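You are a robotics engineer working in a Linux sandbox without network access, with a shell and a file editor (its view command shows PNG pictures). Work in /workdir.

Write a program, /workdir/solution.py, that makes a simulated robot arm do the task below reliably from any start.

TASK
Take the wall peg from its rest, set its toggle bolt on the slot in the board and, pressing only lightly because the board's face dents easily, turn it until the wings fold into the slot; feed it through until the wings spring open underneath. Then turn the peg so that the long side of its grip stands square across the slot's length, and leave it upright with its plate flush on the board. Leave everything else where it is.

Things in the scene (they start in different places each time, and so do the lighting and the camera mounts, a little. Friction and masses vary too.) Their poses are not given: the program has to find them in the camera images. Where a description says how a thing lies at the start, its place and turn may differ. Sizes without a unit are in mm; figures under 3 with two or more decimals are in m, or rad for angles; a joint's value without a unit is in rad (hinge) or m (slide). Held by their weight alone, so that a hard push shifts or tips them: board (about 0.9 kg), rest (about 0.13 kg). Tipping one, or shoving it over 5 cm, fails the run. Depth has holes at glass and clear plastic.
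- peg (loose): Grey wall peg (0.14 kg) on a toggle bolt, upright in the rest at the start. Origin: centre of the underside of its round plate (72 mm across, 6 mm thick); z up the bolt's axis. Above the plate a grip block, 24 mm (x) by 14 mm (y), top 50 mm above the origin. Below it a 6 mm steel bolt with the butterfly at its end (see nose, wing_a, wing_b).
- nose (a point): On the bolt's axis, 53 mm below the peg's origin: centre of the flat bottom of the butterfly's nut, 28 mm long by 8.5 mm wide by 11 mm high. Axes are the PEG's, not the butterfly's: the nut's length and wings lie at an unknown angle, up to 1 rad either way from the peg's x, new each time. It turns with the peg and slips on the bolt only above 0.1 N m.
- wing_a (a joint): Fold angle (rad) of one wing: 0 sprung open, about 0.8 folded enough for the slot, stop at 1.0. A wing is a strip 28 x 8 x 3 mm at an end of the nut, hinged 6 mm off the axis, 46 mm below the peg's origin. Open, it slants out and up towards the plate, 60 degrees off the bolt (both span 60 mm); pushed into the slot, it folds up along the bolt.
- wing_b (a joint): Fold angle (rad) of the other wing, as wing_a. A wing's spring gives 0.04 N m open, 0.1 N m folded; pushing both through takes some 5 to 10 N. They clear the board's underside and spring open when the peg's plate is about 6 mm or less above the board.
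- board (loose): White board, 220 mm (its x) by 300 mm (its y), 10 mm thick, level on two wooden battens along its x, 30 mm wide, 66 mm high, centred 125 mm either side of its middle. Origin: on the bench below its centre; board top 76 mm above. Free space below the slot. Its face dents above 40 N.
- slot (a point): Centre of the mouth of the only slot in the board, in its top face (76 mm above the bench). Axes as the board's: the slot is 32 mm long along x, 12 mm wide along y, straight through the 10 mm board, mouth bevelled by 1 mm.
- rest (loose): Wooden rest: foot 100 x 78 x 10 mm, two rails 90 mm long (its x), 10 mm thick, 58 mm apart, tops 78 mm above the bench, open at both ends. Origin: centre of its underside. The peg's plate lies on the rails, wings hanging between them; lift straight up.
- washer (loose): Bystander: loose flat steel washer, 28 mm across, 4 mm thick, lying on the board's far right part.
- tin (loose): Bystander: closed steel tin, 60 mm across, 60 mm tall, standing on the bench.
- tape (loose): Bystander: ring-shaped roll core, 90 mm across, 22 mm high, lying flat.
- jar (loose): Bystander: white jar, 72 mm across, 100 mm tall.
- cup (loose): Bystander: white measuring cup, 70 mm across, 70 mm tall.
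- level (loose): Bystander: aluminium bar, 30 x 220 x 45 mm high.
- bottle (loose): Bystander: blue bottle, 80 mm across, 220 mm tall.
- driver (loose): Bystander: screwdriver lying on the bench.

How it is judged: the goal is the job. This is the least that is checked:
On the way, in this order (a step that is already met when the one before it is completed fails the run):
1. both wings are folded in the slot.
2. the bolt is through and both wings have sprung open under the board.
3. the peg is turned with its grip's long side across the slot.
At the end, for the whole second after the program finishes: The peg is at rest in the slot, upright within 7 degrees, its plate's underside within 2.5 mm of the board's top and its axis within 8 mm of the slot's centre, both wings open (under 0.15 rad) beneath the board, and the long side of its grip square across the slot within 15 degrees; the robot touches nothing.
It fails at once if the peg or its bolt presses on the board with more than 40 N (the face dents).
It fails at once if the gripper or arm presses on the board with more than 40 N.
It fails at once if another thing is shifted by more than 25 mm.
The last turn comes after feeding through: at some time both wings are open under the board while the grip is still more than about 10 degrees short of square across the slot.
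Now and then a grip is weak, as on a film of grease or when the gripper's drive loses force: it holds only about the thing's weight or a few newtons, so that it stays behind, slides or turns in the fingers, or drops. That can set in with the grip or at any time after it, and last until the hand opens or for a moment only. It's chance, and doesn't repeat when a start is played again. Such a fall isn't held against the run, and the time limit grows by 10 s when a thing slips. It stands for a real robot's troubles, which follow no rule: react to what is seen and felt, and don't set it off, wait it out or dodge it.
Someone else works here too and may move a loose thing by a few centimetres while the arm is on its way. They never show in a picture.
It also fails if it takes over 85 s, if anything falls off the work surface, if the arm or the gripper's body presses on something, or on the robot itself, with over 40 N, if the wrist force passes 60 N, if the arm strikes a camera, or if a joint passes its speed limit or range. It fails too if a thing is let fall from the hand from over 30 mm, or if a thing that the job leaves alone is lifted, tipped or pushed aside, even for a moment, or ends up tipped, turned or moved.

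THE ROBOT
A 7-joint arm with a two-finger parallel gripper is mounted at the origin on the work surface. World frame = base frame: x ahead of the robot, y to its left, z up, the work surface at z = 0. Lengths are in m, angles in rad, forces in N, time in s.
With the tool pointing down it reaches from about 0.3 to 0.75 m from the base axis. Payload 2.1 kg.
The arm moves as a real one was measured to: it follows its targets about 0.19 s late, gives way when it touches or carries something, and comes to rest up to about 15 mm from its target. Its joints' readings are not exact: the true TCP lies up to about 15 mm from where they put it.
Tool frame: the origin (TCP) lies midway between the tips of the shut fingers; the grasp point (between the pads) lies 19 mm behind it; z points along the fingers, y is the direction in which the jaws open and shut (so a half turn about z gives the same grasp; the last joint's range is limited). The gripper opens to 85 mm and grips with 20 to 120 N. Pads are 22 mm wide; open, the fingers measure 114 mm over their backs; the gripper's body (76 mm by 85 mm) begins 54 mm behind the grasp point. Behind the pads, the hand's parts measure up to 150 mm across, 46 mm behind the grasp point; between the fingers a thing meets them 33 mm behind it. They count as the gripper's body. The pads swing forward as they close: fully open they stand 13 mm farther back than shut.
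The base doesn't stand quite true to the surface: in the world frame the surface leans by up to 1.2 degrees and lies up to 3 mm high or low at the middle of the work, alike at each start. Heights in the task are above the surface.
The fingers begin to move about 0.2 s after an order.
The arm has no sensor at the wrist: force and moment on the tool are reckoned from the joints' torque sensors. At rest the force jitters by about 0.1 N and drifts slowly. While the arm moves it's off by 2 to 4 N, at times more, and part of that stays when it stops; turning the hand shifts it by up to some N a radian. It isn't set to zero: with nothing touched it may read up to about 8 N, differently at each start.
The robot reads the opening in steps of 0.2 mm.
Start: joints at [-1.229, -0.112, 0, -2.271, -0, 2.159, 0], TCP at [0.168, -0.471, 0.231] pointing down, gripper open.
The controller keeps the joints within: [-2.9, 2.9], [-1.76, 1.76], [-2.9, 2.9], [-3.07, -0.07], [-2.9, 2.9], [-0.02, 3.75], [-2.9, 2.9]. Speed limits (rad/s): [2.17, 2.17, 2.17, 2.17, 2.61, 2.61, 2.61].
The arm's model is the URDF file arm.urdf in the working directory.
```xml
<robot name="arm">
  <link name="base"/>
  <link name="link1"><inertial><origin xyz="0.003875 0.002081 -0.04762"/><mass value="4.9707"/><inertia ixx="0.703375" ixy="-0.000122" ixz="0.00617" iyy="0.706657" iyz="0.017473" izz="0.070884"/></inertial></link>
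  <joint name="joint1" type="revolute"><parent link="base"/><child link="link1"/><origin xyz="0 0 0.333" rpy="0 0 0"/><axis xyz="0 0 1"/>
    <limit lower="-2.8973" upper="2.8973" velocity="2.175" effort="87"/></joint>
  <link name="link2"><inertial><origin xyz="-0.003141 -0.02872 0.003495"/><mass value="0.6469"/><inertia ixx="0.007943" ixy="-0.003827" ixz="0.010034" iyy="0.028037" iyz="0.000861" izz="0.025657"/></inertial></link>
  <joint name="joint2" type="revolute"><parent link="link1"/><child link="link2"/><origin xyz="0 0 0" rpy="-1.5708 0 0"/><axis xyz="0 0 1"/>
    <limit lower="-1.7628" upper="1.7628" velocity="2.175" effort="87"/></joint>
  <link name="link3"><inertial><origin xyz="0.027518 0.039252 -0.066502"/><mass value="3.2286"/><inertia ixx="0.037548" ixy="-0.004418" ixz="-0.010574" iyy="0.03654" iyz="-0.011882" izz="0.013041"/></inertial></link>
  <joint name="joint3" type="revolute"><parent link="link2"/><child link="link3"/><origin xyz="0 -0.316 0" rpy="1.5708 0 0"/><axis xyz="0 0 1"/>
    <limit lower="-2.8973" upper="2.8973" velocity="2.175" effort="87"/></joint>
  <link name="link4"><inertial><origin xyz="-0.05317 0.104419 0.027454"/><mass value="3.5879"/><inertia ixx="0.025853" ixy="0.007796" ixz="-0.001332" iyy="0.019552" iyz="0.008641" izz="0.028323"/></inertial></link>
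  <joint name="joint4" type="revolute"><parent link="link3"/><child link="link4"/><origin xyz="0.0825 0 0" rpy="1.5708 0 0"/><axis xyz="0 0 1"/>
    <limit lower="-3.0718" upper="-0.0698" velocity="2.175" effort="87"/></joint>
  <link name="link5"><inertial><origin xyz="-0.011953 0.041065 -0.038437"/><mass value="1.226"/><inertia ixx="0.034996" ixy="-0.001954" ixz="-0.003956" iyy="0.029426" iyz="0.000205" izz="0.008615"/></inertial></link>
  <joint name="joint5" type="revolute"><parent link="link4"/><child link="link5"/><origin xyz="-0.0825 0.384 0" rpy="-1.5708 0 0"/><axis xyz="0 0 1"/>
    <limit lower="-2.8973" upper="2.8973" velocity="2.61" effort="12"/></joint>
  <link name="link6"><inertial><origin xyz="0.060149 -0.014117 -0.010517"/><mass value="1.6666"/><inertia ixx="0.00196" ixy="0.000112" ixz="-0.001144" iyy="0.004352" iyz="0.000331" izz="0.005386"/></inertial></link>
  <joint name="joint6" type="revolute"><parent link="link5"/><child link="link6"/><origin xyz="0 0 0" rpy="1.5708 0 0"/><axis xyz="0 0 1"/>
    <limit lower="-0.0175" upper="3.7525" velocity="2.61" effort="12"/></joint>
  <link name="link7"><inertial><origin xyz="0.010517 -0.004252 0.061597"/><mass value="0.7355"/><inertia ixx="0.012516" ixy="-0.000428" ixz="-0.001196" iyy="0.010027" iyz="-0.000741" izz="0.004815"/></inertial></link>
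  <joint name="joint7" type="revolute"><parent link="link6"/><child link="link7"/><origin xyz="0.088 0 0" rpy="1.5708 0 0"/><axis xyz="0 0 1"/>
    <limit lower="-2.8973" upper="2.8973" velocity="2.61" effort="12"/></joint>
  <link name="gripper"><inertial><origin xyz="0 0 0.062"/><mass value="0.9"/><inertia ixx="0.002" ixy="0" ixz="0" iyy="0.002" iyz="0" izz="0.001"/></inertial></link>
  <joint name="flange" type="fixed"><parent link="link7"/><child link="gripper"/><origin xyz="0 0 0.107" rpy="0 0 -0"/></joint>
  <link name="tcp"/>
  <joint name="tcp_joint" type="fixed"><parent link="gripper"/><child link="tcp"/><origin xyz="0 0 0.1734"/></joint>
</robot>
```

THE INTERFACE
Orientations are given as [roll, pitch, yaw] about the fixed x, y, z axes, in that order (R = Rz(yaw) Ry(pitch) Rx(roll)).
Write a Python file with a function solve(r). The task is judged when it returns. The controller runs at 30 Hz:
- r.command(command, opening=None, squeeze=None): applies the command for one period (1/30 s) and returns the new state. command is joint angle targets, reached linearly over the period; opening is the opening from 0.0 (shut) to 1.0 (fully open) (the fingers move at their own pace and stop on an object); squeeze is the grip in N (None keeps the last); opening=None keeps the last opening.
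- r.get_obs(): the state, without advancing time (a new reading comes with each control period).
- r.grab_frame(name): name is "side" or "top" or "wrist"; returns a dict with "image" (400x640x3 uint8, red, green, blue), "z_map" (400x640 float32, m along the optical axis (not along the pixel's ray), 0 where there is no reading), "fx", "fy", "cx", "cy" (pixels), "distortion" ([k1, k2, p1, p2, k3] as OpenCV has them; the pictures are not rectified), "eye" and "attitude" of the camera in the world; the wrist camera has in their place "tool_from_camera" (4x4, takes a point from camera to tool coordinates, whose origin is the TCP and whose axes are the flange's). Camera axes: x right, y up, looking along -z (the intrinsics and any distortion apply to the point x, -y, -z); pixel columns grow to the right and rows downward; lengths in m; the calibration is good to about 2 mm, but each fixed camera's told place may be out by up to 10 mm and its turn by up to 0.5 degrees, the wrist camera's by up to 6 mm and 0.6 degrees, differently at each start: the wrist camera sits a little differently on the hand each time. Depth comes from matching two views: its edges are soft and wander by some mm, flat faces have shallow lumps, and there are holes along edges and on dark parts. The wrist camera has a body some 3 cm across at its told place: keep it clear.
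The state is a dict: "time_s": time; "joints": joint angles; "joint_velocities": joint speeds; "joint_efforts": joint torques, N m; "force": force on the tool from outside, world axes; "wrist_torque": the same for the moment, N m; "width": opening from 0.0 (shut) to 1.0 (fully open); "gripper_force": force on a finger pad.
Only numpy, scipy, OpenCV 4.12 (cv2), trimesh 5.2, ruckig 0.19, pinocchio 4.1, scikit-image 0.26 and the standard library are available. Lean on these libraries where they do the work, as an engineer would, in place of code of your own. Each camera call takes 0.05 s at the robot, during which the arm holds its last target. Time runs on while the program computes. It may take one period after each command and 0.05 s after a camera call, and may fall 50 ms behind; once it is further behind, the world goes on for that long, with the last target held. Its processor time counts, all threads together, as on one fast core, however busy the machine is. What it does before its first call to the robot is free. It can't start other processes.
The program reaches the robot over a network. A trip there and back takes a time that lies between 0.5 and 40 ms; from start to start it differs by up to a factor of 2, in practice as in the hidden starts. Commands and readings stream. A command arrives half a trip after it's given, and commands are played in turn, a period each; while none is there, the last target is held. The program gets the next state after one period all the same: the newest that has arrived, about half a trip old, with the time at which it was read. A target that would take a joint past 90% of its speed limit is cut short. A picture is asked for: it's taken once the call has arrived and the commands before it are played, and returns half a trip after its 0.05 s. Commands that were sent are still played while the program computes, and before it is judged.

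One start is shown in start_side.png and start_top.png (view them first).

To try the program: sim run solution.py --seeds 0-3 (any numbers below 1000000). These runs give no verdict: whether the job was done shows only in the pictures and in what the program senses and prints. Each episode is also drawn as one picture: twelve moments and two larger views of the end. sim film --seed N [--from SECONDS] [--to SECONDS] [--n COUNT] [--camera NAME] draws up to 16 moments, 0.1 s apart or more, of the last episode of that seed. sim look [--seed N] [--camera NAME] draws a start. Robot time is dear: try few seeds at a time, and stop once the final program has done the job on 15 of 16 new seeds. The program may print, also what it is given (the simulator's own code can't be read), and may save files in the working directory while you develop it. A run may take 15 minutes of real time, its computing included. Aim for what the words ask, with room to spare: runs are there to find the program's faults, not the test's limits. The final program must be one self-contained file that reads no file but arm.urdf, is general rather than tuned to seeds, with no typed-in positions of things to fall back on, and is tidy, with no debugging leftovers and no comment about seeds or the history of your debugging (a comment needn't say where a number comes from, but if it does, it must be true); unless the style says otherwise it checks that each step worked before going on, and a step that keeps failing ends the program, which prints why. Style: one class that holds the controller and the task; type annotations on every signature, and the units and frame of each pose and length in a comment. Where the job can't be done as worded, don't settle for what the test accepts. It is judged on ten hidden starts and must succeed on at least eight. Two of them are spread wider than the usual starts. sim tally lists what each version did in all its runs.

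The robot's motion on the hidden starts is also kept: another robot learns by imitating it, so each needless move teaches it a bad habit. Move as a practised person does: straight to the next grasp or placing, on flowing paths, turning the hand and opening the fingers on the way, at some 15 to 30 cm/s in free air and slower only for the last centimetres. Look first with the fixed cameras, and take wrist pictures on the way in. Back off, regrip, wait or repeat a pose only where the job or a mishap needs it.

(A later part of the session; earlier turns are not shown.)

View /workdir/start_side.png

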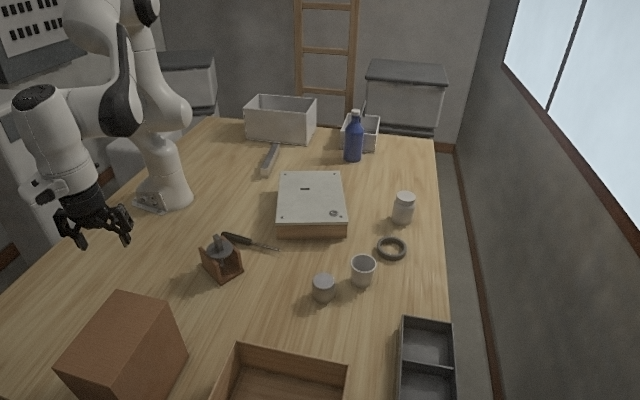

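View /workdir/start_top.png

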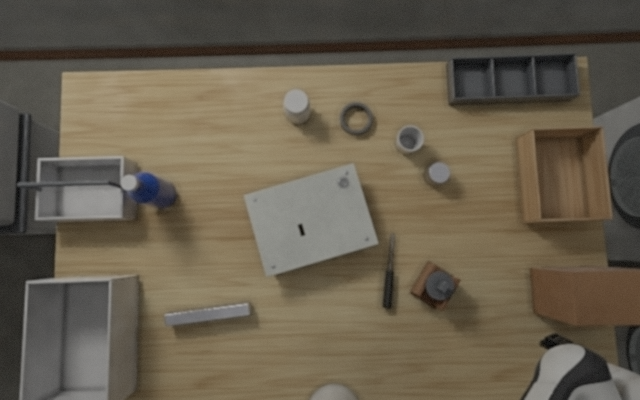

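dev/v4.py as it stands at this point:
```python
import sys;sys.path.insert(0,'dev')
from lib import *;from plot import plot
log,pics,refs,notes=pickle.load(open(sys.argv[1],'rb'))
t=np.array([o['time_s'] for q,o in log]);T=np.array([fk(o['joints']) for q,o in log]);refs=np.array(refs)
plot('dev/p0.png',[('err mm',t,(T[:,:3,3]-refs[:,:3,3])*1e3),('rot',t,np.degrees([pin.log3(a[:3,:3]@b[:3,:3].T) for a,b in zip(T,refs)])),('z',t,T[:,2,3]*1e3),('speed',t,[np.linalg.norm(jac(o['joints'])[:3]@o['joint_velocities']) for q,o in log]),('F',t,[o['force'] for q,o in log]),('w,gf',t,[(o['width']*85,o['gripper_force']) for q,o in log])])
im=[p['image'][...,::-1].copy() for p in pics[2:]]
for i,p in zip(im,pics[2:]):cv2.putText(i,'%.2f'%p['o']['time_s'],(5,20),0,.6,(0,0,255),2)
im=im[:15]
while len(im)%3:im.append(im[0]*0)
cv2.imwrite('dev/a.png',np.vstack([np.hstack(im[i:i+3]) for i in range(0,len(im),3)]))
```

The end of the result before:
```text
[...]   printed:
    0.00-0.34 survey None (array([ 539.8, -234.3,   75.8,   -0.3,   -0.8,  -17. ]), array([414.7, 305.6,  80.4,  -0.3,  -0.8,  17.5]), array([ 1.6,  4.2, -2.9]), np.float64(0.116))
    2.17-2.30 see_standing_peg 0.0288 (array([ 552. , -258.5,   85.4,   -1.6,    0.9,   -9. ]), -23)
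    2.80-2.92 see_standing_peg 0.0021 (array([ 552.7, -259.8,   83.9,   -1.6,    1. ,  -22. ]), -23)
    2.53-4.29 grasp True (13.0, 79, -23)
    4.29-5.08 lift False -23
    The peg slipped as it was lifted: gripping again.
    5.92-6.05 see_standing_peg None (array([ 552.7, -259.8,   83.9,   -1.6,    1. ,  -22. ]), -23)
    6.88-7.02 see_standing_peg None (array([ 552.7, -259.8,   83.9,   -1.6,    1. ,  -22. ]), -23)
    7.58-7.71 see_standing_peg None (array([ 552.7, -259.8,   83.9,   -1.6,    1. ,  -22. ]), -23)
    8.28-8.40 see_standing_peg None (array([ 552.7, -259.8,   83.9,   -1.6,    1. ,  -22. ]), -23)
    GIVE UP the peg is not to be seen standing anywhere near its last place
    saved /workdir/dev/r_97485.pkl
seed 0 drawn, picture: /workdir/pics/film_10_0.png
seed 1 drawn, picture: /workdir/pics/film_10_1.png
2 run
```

View /workdir/pics/film_10_0.png

View /workdir/pics/film_10_1.png

```bash
cd /workdir; python dev/v4.py dev/r_97485.pkl; cp dev/p0.png dev/p1.png; cp dev/a.png dev/a1.png; python dev/v4.py dev/r_11368.pkl
```

View /workdir/dev/p1.png

View /workdir/dev/a1.png

View /workdir/dev/p0.png

View /workdir/dev/a.png

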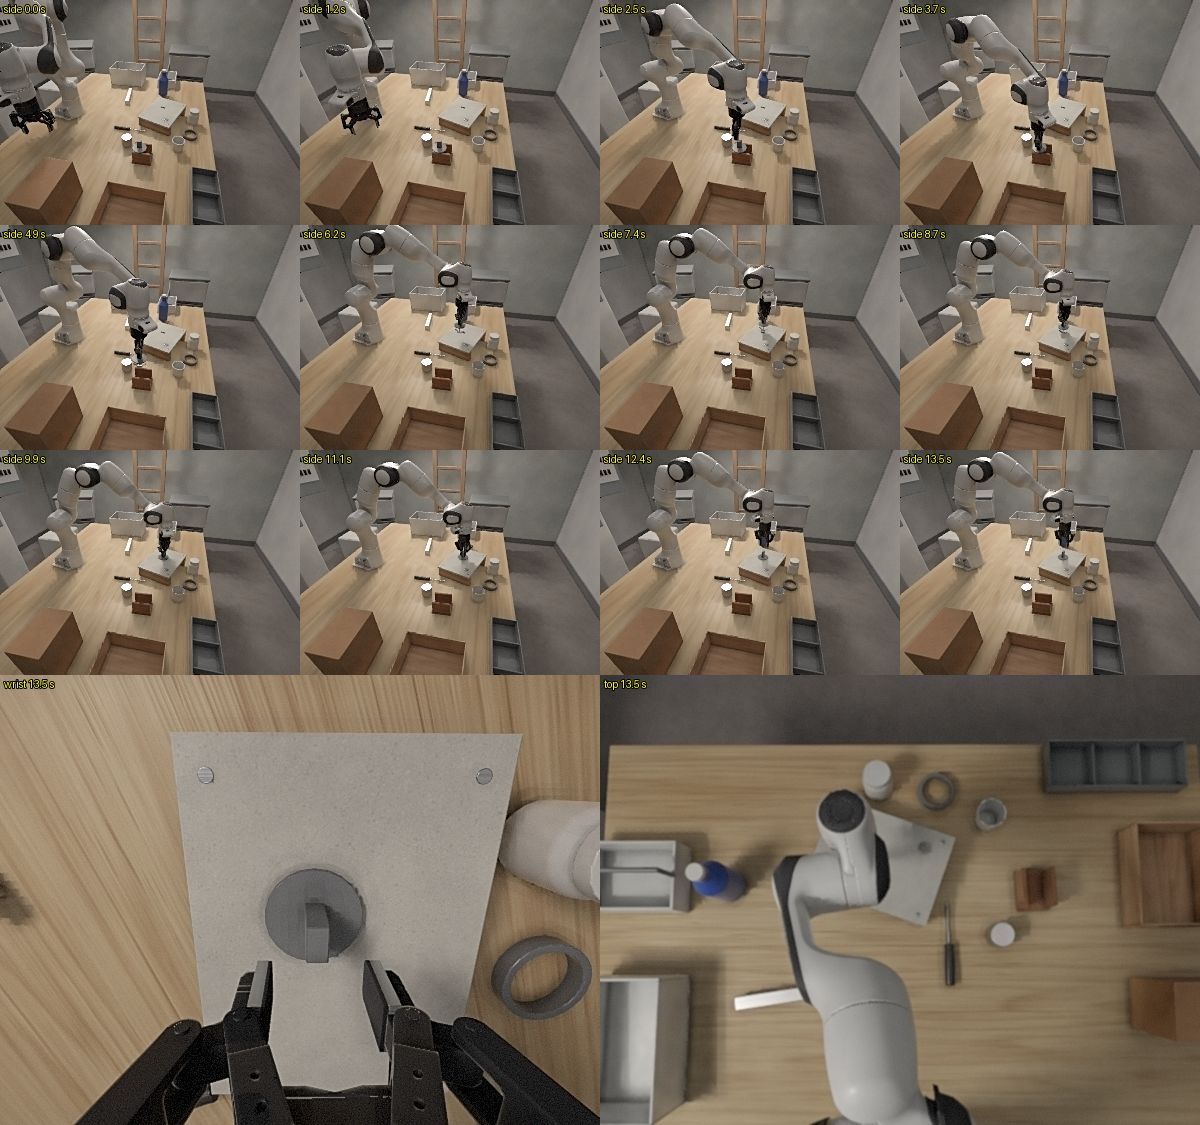

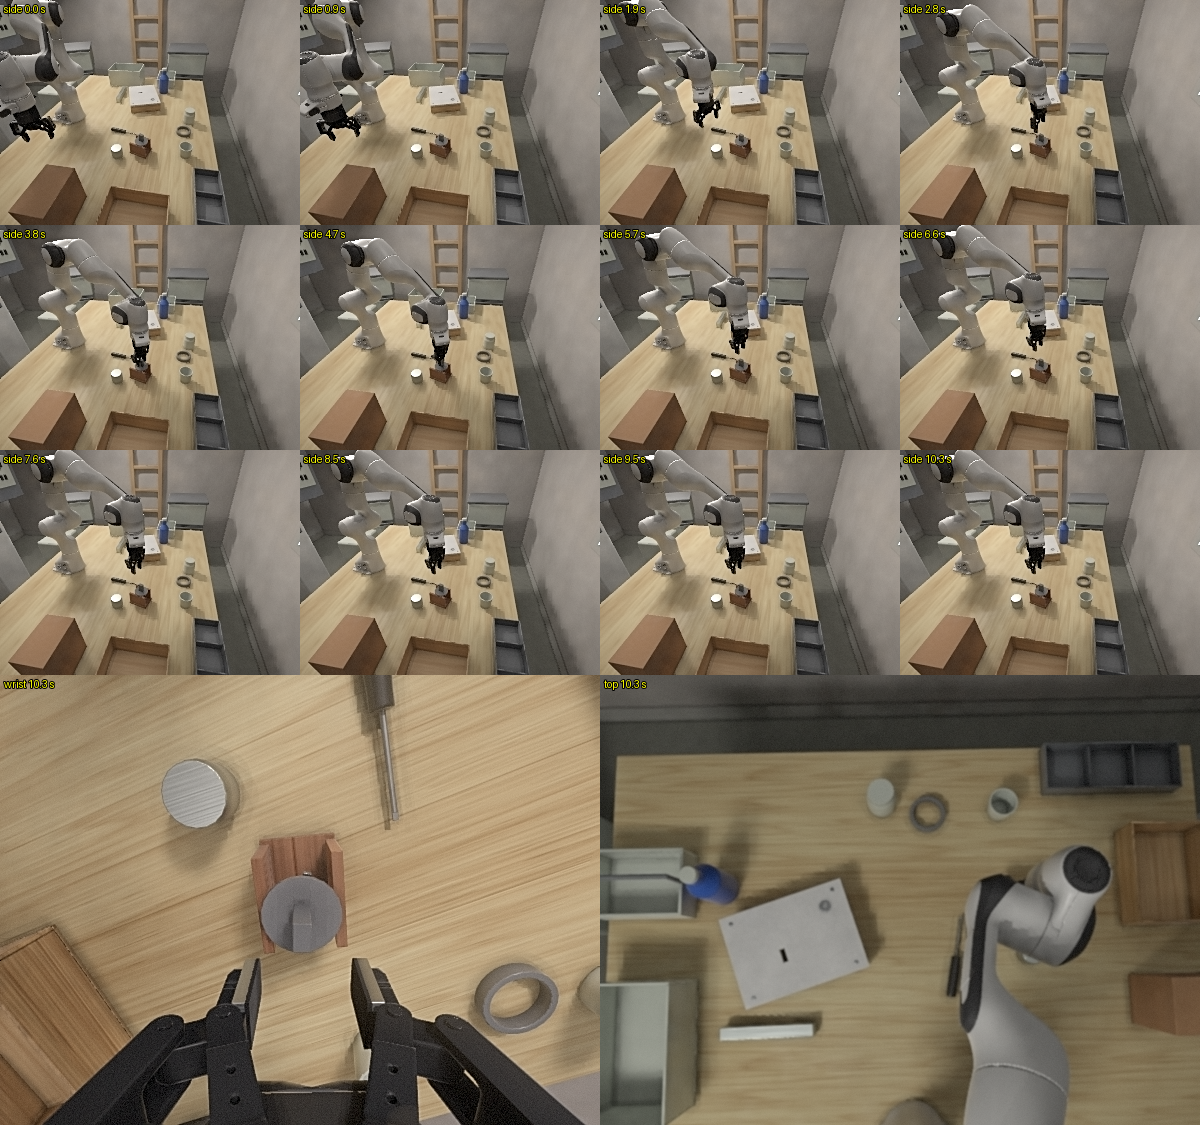

